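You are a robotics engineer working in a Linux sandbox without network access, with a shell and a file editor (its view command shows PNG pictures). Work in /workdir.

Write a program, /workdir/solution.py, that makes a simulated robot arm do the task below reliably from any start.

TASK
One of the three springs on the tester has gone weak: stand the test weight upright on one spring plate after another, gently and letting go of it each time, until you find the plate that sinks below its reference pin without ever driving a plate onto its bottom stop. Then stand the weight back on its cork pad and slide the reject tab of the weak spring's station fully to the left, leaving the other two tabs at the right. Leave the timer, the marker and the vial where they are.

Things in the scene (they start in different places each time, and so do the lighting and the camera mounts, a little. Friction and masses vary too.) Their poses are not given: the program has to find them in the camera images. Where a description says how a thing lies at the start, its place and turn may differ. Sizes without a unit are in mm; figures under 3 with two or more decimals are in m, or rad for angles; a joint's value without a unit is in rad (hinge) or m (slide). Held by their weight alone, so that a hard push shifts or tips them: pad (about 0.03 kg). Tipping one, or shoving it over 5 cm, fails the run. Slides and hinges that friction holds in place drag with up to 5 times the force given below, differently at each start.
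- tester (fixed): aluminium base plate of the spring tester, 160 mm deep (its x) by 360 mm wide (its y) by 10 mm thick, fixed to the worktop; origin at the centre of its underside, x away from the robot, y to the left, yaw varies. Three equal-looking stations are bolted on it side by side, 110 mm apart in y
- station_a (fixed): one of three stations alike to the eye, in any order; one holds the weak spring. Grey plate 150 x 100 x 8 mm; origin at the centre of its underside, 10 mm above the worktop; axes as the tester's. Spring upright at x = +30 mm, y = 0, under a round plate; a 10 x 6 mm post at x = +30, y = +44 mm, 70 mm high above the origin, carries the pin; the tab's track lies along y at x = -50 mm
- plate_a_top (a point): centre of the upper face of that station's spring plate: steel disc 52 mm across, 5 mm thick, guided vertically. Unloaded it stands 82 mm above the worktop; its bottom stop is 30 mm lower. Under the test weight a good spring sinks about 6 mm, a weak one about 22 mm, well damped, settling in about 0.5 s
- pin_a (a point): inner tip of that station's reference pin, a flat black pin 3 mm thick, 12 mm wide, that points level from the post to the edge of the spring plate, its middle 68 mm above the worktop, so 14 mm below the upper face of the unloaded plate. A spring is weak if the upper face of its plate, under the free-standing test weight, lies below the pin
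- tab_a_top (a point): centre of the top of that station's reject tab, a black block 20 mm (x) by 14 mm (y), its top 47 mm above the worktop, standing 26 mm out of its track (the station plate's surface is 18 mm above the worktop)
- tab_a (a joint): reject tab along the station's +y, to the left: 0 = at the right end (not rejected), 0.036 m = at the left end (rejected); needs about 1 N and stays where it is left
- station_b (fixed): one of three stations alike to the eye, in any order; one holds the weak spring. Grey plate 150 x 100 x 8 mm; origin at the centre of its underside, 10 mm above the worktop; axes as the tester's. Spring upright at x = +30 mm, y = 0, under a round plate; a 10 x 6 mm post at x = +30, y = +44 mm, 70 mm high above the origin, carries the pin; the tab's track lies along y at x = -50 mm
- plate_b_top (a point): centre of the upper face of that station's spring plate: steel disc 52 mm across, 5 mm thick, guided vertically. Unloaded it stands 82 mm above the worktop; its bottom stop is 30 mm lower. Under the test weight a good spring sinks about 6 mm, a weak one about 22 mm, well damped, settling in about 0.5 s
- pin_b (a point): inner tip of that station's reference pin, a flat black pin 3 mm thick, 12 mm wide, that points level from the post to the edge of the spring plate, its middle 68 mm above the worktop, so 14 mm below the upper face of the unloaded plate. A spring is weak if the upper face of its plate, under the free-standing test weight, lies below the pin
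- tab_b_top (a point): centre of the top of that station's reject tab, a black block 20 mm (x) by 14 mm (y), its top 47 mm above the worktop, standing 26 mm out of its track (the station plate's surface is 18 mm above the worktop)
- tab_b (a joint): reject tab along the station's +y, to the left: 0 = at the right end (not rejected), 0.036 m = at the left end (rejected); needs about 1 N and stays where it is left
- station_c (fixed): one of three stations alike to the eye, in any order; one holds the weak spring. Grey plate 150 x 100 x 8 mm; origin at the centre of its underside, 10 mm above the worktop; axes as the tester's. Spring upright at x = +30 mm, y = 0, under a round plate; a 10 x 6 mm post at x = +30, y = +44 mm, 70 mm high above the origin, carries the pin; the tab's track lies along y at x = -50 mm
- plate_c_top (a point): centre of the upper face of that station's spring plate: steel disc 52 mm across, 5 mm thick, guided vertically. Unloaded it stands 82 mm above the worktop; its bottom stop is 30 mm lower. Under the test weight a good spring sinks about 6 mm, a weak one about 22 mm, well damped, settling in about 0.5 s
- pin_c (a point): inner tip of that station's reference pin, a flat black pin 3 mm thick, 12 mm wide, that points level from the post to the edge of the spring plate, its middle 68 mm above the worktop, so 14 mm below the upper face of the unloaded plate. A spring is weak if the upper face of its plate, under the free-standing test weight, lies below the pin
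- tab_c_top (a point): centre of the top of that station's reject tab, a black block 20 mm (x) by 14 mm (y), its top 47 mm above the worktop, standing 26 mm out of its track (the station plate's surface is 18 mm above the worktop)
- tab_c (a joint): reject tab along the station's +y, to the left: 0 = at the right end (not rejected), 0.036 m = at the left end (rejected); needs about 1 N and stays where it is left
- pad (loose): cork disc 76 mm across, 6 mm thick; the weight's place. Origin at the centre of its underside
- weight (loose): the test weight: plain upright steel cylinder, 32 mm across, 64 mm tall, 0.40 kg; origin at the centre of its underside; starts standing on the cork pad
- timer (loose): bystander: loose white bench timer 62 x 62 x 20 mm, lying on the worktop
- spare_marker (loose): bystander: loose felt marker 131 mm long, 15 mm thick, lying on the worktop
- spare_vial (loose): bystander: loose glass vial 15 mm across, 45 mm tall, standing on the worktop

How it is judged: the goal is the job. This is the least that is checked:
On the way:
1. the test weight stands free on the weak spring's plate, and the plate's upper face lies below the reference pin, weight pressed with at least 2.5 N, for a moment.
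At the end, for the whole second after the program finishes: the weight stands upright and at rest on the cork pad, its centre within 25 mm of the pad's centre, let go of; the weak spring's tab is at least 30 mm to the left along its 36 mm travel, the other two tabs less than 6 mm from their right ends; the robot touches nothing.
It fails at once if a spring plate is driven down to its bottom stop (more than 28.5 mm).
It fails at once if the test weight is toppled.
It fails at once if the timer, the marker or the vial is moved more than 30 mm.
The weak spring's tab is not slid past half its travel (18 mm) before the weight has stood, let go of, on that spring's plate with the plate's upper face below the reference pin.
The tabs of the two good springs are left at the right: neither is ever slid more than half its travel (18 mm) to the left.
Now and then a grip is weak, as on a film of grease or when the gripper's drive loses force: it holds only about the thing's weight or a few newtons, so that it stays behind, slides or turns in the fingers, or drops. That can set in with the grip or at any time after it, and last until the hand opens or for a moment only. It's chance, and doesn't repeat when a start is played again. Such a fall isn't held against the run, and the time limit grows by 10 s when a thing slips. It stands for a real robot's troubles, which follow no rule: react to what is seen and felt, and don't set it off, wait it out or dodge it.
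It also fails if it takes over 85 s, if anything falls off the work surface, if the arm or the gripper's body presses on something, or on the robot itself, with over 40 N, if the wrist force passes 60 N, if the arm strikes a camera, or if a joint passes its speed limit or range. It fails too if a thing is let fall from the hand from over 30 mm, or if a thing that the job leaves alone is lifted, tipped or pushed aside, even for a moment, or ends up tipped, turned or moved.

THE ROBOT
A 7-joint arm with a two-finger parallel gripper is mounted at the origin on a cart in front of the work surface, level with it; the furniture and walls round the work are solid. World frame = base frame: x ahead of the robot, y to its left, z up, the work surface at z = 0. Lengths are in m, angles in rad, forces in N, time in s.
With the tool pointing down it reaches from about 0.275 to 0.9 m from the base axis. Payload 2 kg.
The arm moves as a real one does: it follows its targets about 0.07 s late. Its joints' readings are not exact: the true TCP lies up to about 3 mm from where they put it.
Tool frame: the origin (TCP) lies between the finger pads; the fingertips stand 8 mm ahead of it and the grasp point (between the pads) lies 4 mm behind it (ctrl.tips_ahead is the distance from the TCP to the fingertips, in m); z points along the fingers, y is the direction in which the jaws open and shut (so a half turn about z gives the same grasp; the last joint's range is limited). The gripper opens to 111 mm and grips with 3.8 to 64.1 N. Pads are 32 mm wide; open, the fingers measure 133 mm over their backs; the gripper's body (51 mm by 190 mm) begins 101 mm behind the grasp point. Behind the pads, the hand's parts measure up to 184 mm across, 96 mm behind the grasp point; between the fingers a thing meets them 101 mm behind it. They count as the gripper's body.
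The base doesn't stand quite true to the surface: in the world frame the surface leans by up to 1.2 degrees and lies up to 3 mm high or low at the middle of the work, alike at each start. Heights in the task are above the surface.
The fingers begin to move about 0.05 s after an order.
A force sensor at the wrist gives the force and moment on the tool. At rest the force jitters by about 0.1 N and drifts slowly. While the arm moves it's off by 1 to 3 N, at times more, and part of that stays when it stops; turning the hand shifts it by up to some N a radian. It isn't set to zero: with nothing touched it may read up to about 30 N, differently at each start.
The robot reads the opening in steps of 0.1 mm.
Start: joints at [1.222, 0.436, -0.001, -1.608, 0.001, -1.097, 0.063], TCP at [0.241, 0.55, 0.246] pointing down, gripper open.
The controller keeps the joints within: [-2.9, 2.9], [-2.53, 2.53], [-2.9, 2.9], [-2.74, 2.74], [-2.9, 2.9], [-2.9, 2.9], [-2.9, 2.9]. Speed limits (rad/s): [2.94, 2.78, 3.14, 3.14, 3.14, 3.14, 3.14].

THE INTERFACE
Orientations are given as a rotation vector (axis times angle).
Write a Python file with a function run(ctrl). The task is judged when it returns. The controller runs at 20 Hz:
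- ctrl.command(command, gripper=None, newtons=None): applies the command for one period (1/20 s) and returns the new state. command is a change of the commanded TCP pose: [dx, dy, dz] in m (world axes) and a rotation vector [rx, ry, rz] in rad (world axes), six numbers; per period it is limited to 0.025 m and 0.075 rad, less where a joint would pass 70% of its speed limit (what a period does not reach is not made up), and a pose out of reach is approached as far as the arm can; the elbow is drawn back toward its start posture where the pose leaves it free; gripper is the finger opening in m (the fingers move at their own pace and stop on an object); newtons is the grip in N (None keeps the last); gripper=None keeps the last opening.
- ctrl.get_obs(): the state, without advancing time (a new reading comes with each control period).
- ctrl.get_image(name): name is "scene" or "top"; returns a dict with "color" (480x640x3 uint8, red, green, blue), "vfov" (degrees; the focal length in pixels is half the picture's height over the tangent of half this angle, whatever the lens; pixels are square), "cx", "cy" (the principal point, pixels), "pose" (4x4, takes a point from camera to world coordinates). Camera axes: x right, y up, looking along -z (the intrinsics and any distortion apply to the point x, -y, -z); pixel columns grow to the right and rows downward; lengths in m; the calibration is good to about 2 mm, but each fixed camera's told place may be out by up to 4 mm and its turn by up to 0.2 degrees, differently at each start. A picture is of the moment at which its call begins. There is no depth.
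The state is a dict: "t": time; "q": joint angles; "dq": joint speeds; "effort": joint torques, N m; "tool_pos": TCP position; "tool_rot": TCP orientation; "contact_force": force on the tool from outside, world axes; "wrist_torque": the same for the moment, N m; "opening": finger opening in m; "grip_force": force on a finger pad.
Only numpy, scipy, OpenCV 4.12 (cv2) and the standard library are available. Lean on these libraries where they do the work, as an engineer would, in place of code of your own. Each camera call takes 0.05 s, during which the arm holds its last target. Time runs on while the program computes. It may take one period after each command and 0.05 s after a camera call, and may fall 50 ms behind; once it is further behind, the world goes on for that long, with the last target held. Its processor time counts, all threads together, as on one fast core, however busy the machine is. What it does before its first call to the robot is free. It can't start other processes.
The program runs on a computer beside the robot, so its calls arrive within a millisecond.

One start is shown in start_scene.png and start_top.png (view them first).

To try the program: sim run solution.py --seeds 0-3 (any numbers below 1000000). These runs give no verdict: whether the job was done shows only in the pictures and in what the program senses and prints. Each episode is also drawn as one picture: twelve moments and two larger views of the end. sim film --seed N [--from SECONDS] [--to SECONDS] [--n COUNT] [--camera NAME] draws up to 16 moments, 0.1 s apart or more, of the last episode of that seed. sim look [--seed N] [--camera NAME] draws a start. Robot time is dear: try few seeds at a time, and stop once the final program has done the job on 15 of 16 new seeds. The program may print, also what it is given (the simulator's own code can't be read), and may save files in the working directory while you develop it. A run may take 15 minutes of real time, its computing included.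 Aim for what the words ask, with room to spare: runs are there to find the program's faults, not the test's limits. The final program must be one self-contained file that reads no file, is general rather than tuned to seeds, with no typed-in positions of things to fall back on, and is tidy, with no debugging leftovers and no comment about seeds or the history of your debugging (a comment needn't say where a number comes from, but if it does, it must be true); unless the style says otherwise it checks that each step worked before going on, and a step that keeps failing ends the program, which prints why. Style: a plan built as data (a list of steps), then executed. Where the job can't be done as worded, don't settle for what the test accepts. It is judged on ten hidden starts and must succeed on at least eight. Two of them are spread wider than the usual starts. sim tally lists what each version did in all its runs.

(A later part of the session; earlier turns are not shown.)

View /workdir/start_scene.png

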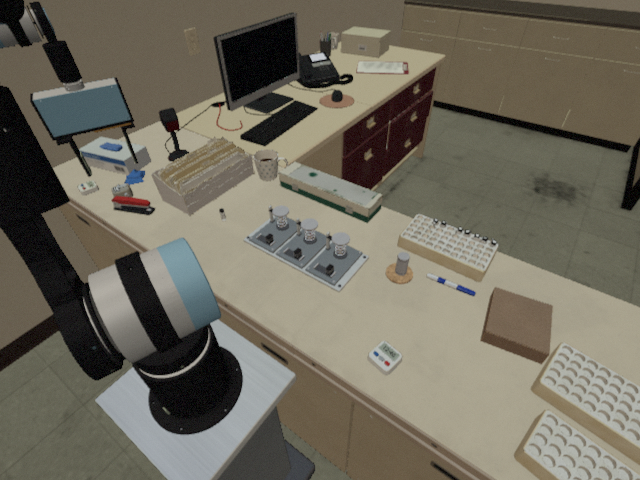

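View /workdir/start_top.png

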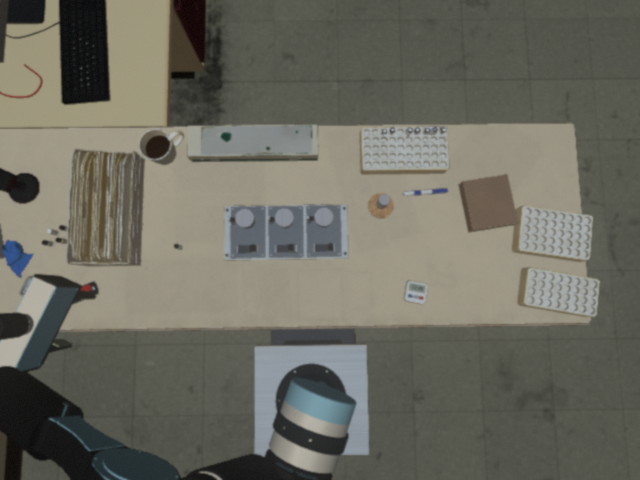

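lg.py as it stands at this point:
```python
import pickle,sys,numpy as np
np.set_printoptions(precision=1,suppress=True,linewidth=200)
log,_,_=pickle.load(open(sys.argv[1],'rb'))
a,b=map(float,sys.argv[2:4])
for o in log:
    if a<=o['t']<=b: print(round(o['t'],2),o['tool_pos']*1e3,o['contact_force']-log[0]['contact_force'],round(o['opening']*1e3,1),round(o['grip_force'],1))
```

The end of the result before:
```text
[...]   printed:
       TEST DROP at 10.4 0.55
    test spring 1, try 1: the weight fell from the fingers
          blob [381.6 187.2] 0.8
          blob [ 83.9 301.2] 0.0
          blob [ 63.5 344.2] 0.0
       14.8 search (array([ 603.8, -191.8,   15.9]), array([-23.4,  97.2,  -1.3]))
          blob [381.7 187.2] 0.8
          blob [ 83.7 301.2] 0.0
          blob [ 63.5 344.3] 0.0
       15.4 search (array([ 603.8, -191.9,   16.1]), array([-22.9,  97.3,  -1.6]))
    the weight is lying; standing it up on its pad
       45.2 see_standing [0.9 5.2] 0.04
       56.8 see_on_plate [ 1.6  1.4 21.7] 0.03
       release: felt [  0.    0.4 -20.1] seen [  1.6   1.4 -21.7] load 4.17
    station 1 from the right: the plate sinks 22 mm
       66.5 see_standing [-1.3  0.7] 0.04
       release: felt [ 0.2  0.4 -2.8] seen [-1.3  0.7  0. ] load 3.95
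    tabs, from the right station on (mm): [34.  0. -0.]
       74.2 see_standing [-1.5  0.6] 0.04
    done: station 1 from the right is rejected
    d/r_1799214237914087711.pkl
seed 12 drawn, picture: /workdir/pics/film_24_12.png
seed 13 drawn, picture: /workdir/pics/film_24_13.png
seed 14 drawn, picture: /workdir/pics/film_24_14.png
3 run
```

View /workdir/pics/film_24_13.png

```bash
cd /workdir; python3 lg.py d/r_1799214186694446864.pkl 19.0 20; sim film --seed 12 --from 18 --to 44 --n 16; python3 - <<'E'
import pickle,numpy as np
np.set_printoptions(precision=2,suppress=True,linewidth=200)
log,_,_=pickle.load(open('/workdir/d/r_1799214238090434140.pkl','rb'))
for o in log[::10]:
    if 10<o['t']<50: print(round(o['t'],1),(o['tool_pos']*1e3).round(),o['q'],round(o['opening']*1e3),(o['contact_force']-log[0]['contact_force']).round(1))
E
```

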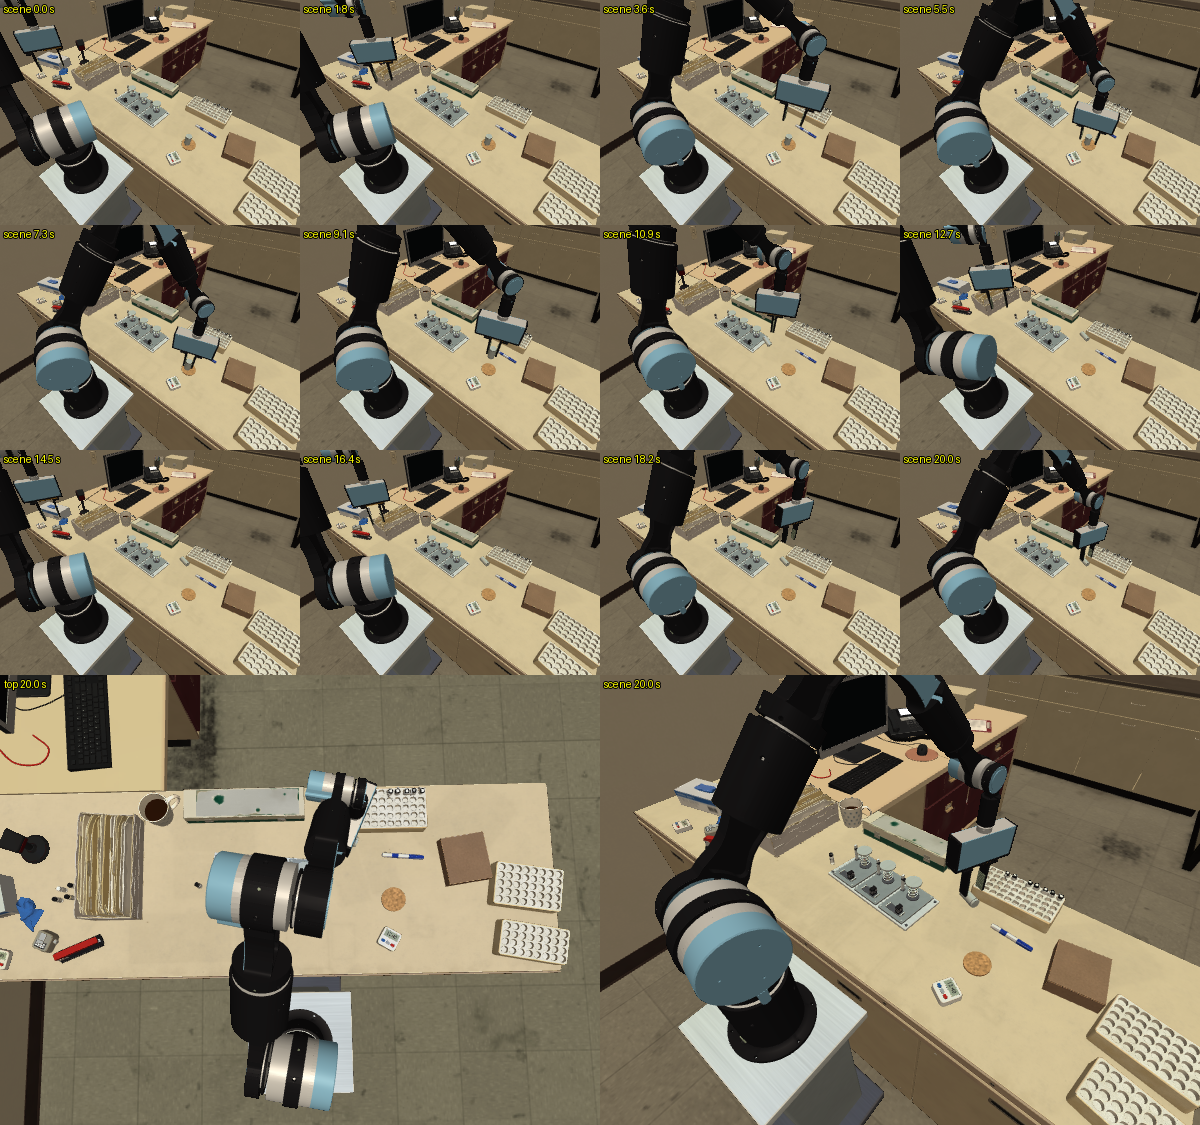

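```text
19.01 [ 629.4 -165.2  186.9] [ 0.1 -0.1 -0.1] 52.0 0.0
19.06 [ 629.6 -165.3  186.3] [0.3 0.1 0.2] 52.0 0.0
19.11 [ 629.9 -165.3  185. ] [0.3 0.3 0.7] 52.0 0.0
19.16 [ 630.1 -165.4  182.7] [-0.2  0.5  0.9] 52.0 0.0
19.21 [ 630.2 -165.3  179.1] [0.6 0.2 1.5] 52.0 0.0
19.26 [ 630.1 -165.2  174.2] [ 0.4 -0.2  1.3] 52.0 0.0
19.31 [ 630.  -165.1  168.2] [ 0.2 -0.2  2.4] 52.0 0.0
19.36 [ 629.9 -164.9  161.3] [0.6 0.5 1.1] 52.0 0.0
19.41 [ 629.7 -164.7  153.6] [0.1 1.4 0.3] 52.0 0.0
19.46 [ 629.6 -164.5  145.3] [-0.6 -0.1  0.2] 52.0 0.0
19.51 [ 629.6 -164.3  136.6] [-0.6 -0.3  0.1] 52.0 0.0
19.56 [ 629.5 -164.1  127.4] [-0.7 -0.2  0.1] 52.0 0.0
19.61 [ 629.4 -164.   117.9] [ 1.3 -0.1  0.6] 52.0 0.0
19.66 [ 629.4 -163.8  108.1] [ 0.1 -0.9  0.6] 52.0 0.0
19.71 [ 629.3 -163.6   98.3] [-0.  -1.6  0.7] 52.0 0.0
19.76 [ 629.2 -163.3   88.4] [ 0.8  0.4 -0.2] 52.0 0.0
19.81 [ 629.1 -163.1   78.7] [ 0.3 -0.4 -0.2] 52.0 0.0
19.86 [ 629.  -162.9   69.2] [-0.2 -0.3 -0.5] 52.0 0.0
19.91 [ 628.9 -162.7   60.3] [-0.4  0.6 -0.5] 52.0 0.0
19.96 [ 628.9 -162.7   53. ] [-24.8  19.5 109.6] 52.0 52.1
picture: /workdir/pics/part_0_12.png
10.1 [ 551. -175.  140.] [-0.25  0.52  0.   -1.78  0.02 -0.85 -0.63] 31 [ 0.8 -0.4 -4.6]
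10.6 [547. -11. 143.] [ 0.01  0.46  0.05 -1.87 -0.01 -0.81 -0.53] 30 [-0.2  3.1 -0.2]
11.1 [545. -22. 148.] [-0.    0.46  0.03 -1.86  0.   -0.83 -0.54] 0 [ 0.5  0.5 -1.1]
11.6 [547. -21. 191.] [ 0.01  0.4   0.02 -1.82  0.01 -0.92 -0.54] 18 [-0.3  0.4  0.6]
12.1 [520.  26. 194.] [ 0.1   0.36  0.02 -1.88  0.01 -0.91 -0.5 ] 70 [0.5 0.7 0.7]
12.6 [435. 187. 211.] [ 0.41  0.25  0.09 -1.99 -0.02 -0.9  -0.28] 70 [-0.4  1.   0.4]
13.1 [324. 391. 233.] [ 0.77  0.26  0.22 -1.91 -0.06 -0.98  0.03] 70 [-0.8  2.  -0.3]
13.6 [251. 525. 245.] [ 0.98  0.36  0.28 -1.72 -0.11 -1.07  0.16] 70 [-0.2  0.9 -0.1]
14.1 [242. 549. 247.] [ 1.04  0.4   0.25 -1.66 -0.11 -1.09  0.16] 70 [0.  0.  0.2]
14.8 [241. 549. 247.] [ 1.07  0.4   0.2  -1.65 -0.09 -1.09  0.15] 70 [0.1 0.1 0.3]
15.6 [243. 546. 246.] [ 1.1   0.4   0.16 -1.65 -0.07 -1.09  0.14] 52 [-0.1  0.5  0.2]
16.1 [256. 517. 243.] [ 1.1   0.38  0.1  -1.69 -0.04 -1.07  0.19] 52 [0.5 0.2 0.1]
16.6 [289. 452. 237.] [ 1.07  0.34 -0.01 -1.78  0.01 -1.02  0.31] 52 [-0.1  2.2  0.4]
17.1 [338. 354. 229.] [ 0.99  0.3  -0.14 -1.87  0.07 -0.97  0.47] 52 [ 0.3  1.4 -0.4]
17.6 [395. 238. 219.] [ 0.83  0.3  -0.27 -1.92  0.13 -0.94  0.63] 52 [-0.2  1.4 -1.2]
18.1 [452. 122. 208.] [ 0.62  0.35 -0.37 -1.9   0.19 -0.93  0.77] 52 [ 0.7 -0.3 -0.3]
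18.6 [500.  26. 199.] [ 0.41  0.43 -0.4  -1.82  0.25 -0.94  0.92] 52 [0.4 0.4 0.8]
19.1 [531. -37. 192.] [ 0.26  0.49 -0.39 -1.75  0.26 -0.96  1.05] 52 [0.7 0.7 1. ]
19.6 [545. -62. 190.] [ 0.18  0.5  -0.34 -1.72  0.24 -0.97  1.13] 52 [1.7 1.1 0.1]
20.1 [547. -66. 190.] [ 0.14  0.49 -0.29 -1.72  0.21 -0.96  1.16] 52 [1.5 1.3 0.3]
20.6 [547. -66. 184.] [ 0.1   0.48 -0.25 -1.74  0.19 -0.94  1.18] 52 [1.6 1.2 0.6]
21.1 [546. -65. 109.] [ 0.06  0.57 -0.19 -1.81  0.2  -0.78  1.17] 52 [1.  2.  2.1]
21.6 [546. -64.  26.] [ 0.02  0.69 -0.13 -1.86  0.21 -0.62  1.16] 52 [ 0.7 -0.3 -0.7]
22.1 [547. -64.  15.] [ 0.01  0.7  -0.11 -1.87  0.19 -0.59  1.17] 52 [1.5 1.2 0.1]
22.6 [547. -64.  15.] [-0.01  0.69 -0.09 -1.88  0.17 -0.58  1.19] 33 [2.7 1.1 0.4]
23.1 [544. -63.  27.] [-0.01  0.67 -0.08 -1.88  0.16 -0.61  1.21] 31 [ 0.7  1.8 -4.9]
23.6 [548. -65. 124.] [-0.    0.52 -0.1  -1.83  0.12 -0.8   1.24] 31 [ 2.1  1.  -2.4]
24.1 [ 549. -104.  123.] [-0.06  0.54 -0.11 -1.8   0.13 -0.81  1.28] 31 [-0.2  2.5 -3.6]
24.6 [ 553. -266.  120.] [-0.27  0.64 -0.19 -1.64  0.16 -0.88  1.44] 31 [ 1.6 -2.3 -2.3]
25.1 [ 557. -294.  120.] [-0.32  0.66 -0.17 -1.6   0.15 -0.9   1.51] 31 [ 1.4  0.7 -3.7]
25.6 [ 557. -297.  108.] [-0.35  0.67 -0.14 -1.62  0.12 -0.87  1.53] 31 [ 2.6  0.2 -2. ]
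26.1 [ 556. -295.   39.] [-0.37  0.75 -0.1  -1.66  0.12 -0.75  1.53] 31 [ 2.8  0.5 -5.4]
26.6 [ 557. -295.   29.] [-0.38  0.76 -0.08 -1.67  0.1  -0.72  1.55] 31 [ 1.9  0.4 -3.5]
27.1 [ 557. -295.   28.] [-0.39  0.76 -0.07 -1.67  0.08 -0.72  1.56] 31 [ 1.8  0.7 -3.8]
27.6 [ 557. -295.   26.] [-0.4   0.76 -0.05 -1.68  0.07 -0.71  1.57] 31 [ 1.6  0.5 -3.8]
28.1 [ 557. -295.   23.] [-0.41  0.76 -0.04 -1.68  0.06 -0.71  1.58] 31 [ 1.7  0.4 -3.7]
28.6 [ 557. -295.   20.] [-0.41  0.76 -0.03 -1.68  0.05 -0.7   1.58] 31 [ 2.1  0.6 -3.7]
29.1 [ 557. -295.   18.] [-0.42  0.76 -0.03 -1.69  0.04 -0.7   1.59] 31 [ 1.3  0.6 -1. ]
29.6 [ 557. -294.   16.] [-0.44  0.76 -0.   -1.69  0.05 -0.7   1.57] 42 [2.  1.  0.2]
30.1 [ 557. -296.   21.] [-0.82  0.77  0.27 -1.68  0.28 -0.79  1.24] 42 [ 1.7  1.1 -0. ]
30.6 [ 555. -300.   20.] [-1.11  0.91  0.46 -1.6   0.46 -0.97  0.98] 42 [-1.6 -4.3 10.6]
31.1 [ 556. -297.   20.] [-1.11  0.92  0.46 -1.59  0.48 -0.99  0.96] 42 [ 0.3 -2.5  7.2]
31.6 [ 557. -296.   20.] [-1.1   0.92  0.45 -1.59  0.49 -1.    0.95] 31 [ 1.9 -1.9  7.7]
32.1 [ 558. -297.   60.] [-1.1   0.86  0.44 -1.59  0.5  -1.05  0.98] 31 [ 2.1  0.5 -2. ]
32.6 [ 557. -296.   56.] [-1.06  0.84  0.4  -1.6   0.49 -1.02  1.  ] 31 [ 1.9  0.7 -3.5]
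33.1 [ 557. -295.   57.] [-0.85  0.74  0.27 -1.65  0.36 -0.89  1.17] 31 [ 1.9  0.3 -3. ]
33.6 [ 559. -292.   58.] [-0.39  0.71 -0.04 -1.67  0.04 -0.76  1.61] 31 [ 1.5  1.3 -4.5]
34.1 [ 561. -287.   54.] [ 0.02  0.88 -0.33 -1.62 -0.25 -0.82  2.03] 31 [ 3.1  1.2 -4.3]
34.6 [ 561. -288.   51.] [ 0.17  1.02 -0.42 -1.56 -0.38 -0.93  2.22] 31 [ 2.   0.  -3.8]
35.1 [ 561. -290.   51.] [ 0.18  1.04 -0.42 -1.55 -0.42 -0.96  2.27] 31 [ 1.8  0.2 -4.5]
35.6 [ 560. -290.   47.] [ 0.17  1.04 -0.4  -1.55 -0.45 -0.96  2.29] 31 [ 2.2  0.4 -4.2]
36.1 [ 559. -290.   44.] [ 0.16  1.04 -0.38 -1.56 -0.46 -0.96  2.3 ] 31 [ 1.5 -0.1 -3.9]
36.6 [ 559. -290.   41.] [ 0.15  1.04 -0.37 -1.56 -0.48 -0.97  2.31] 31 [ 1.8  0.  -4.1]
37.1 [ 559. -290.   39.] [ 0.14  1.04 -0.36 -1.56 -0.49 -0.97  2.32] 31 [ 1.7  1.2 -0.5]
37.6 [ 559. -290.   39.] [ 0.14  1.03 -0.35 -1.57 -0.5  -0.97  2.33] 68 [ 1.5  0.1 -0.1]
38.1 [ 558. -290.  109.] [ 0.14  0.93 -0.35 -1.56 -0.5  -1.06  2.27] 70 [1.1 0.6 0.1]
38.6 [ 559. -292.  188.] [ 0.13  0.82 -0.35 -1.53 -0.51 -1.17  2.2 ] 70 [1.6 0.1 0.3]
39.1 [ 559. -292.  186.] [ 0.13  0.81 -0.34 -1.55 -0.52 -1.16  2.19] 70 [ 1.5  0.1 -0.2]
39.6 [ 559. -292.  186.] [ 0.12  0.76 -0.31 -1.61 -0.57 -1.08  2.08] 70 [ 1.9  0.4 -0.2]
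40.1 [ 559. -293.  187.] [ 0.08  0.67 -0.27 -1.73 -0.63 -0.94  1.83] 70 [ 0.8  1.7 -0.4]
40.6 [ 558. -294.  187.] [-0.04  0.54 -0.17 -1.84 -0.65 -0.77  1.39] 70 [1.2 0.8 0.6]
41.1 [ 556. -295.  187.] [-0.28  0.45  0.02 -1.88 -0.51 -0.7   0.73] 70 [ 0.7  1.5 -0.4]
41.6 [ 556. -297.  188.] [-0.52  0.43  0.21 -1.81 -0.31 -0.79  0.09] 70 [-0.3  0.8  1. ]
42.1 [ 555. -298.  188.] [-0.62  0.46  0.29 -1.73 -0.2  -0.92 -0.32] 70 [ 0.7  1.6 -0.4]
42.6 [ 555. -298.  187.] [-0.64  0.49  0.29 -1.67 -0.15 -0.99 -0.5 ] 70 [-0.4  1.2  0.1]
43.1 [ 556. -297.  187.] [-0.61  0.5   0.25 -1.65 -0.13 -1.01 -0.54] 70 [0.2 0.2 0.3]
43.6 [ 557. -293.  187.] [-0.57  0.51  0.21 -1.64 -0.1  -1.01 -0.56] 70 [0.1 1.1 0.4]
44.1 [ 557. -292.  150.] [-0.55  0.55  0.17 -1.67 -0.09 -0.93 -0.57] 70 [0.7 1.4 1.2]
44.6 [ 556. -291.   62.] [-0.51  0.67  0.13 -1.72 -0.09 -0.77 -0.57] 70 [-0.7  0.9  0.4]
45.1 [ 556. -291.   39.] [-0.5   0.7   0.1  -1.73 -0.08 -0.72 -0.58] 70 [-0.1  1.   0.4]
45.6 [ 557. -291.   39.] [-0.49  0.71  0.09 -1.72 -0.07 -0.72 -0.6 ] 68 [0.  1.  0.3]
46.1 [ 557. -291.   39.] [-0.48  0.71  0.07 -1.72 -0.06 -0.72 -0.61] 41 [0.  0.8 0.2]
46.6 [ 556. -291.   39.] [-0.47  0.71  0.06 -1.71 -0.04 -0.72 -0.62] 31 [ 0.   0.9 -3.5]
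47.1 [ 557. -291.   49.] [-0.47  0.7   0.06 -1.71 -0.03 -0.74 -0.62] 31 [ 0.1  1.  -3.8]
47.7 [ 555. -290.   61.] [-0.46  0.68  0.05 -1.7  -0.03 -0.77 -0.63] 31 [-0.1  1.8 -4.5]
48.2 [ 558. -292.  137.] [-0.46  0.59  0.05 -1.65 -0.02 -0.9  -0.64] 31 [ 0.1  1.  -2.7]
48.8 [ 557. -292.  138.] [-0.46  0.59  0.04 -1.65 -0.01 -0.91 -0.64] 31 [ 0.1  0.8 -3.5]
49.2 [ 554. -228.  139.] [-0.37  0.54  0.05 -1.73 -0.01 -0.87 -0.62] 31 [ 1.8 -1.8 -3.2]
49.8 [548. -43. 142.] [-0.08  0.45  0.09 -1.87 -0.03 -0.81 -0.52] 31 [-0.9  2.8 -3.4]
```

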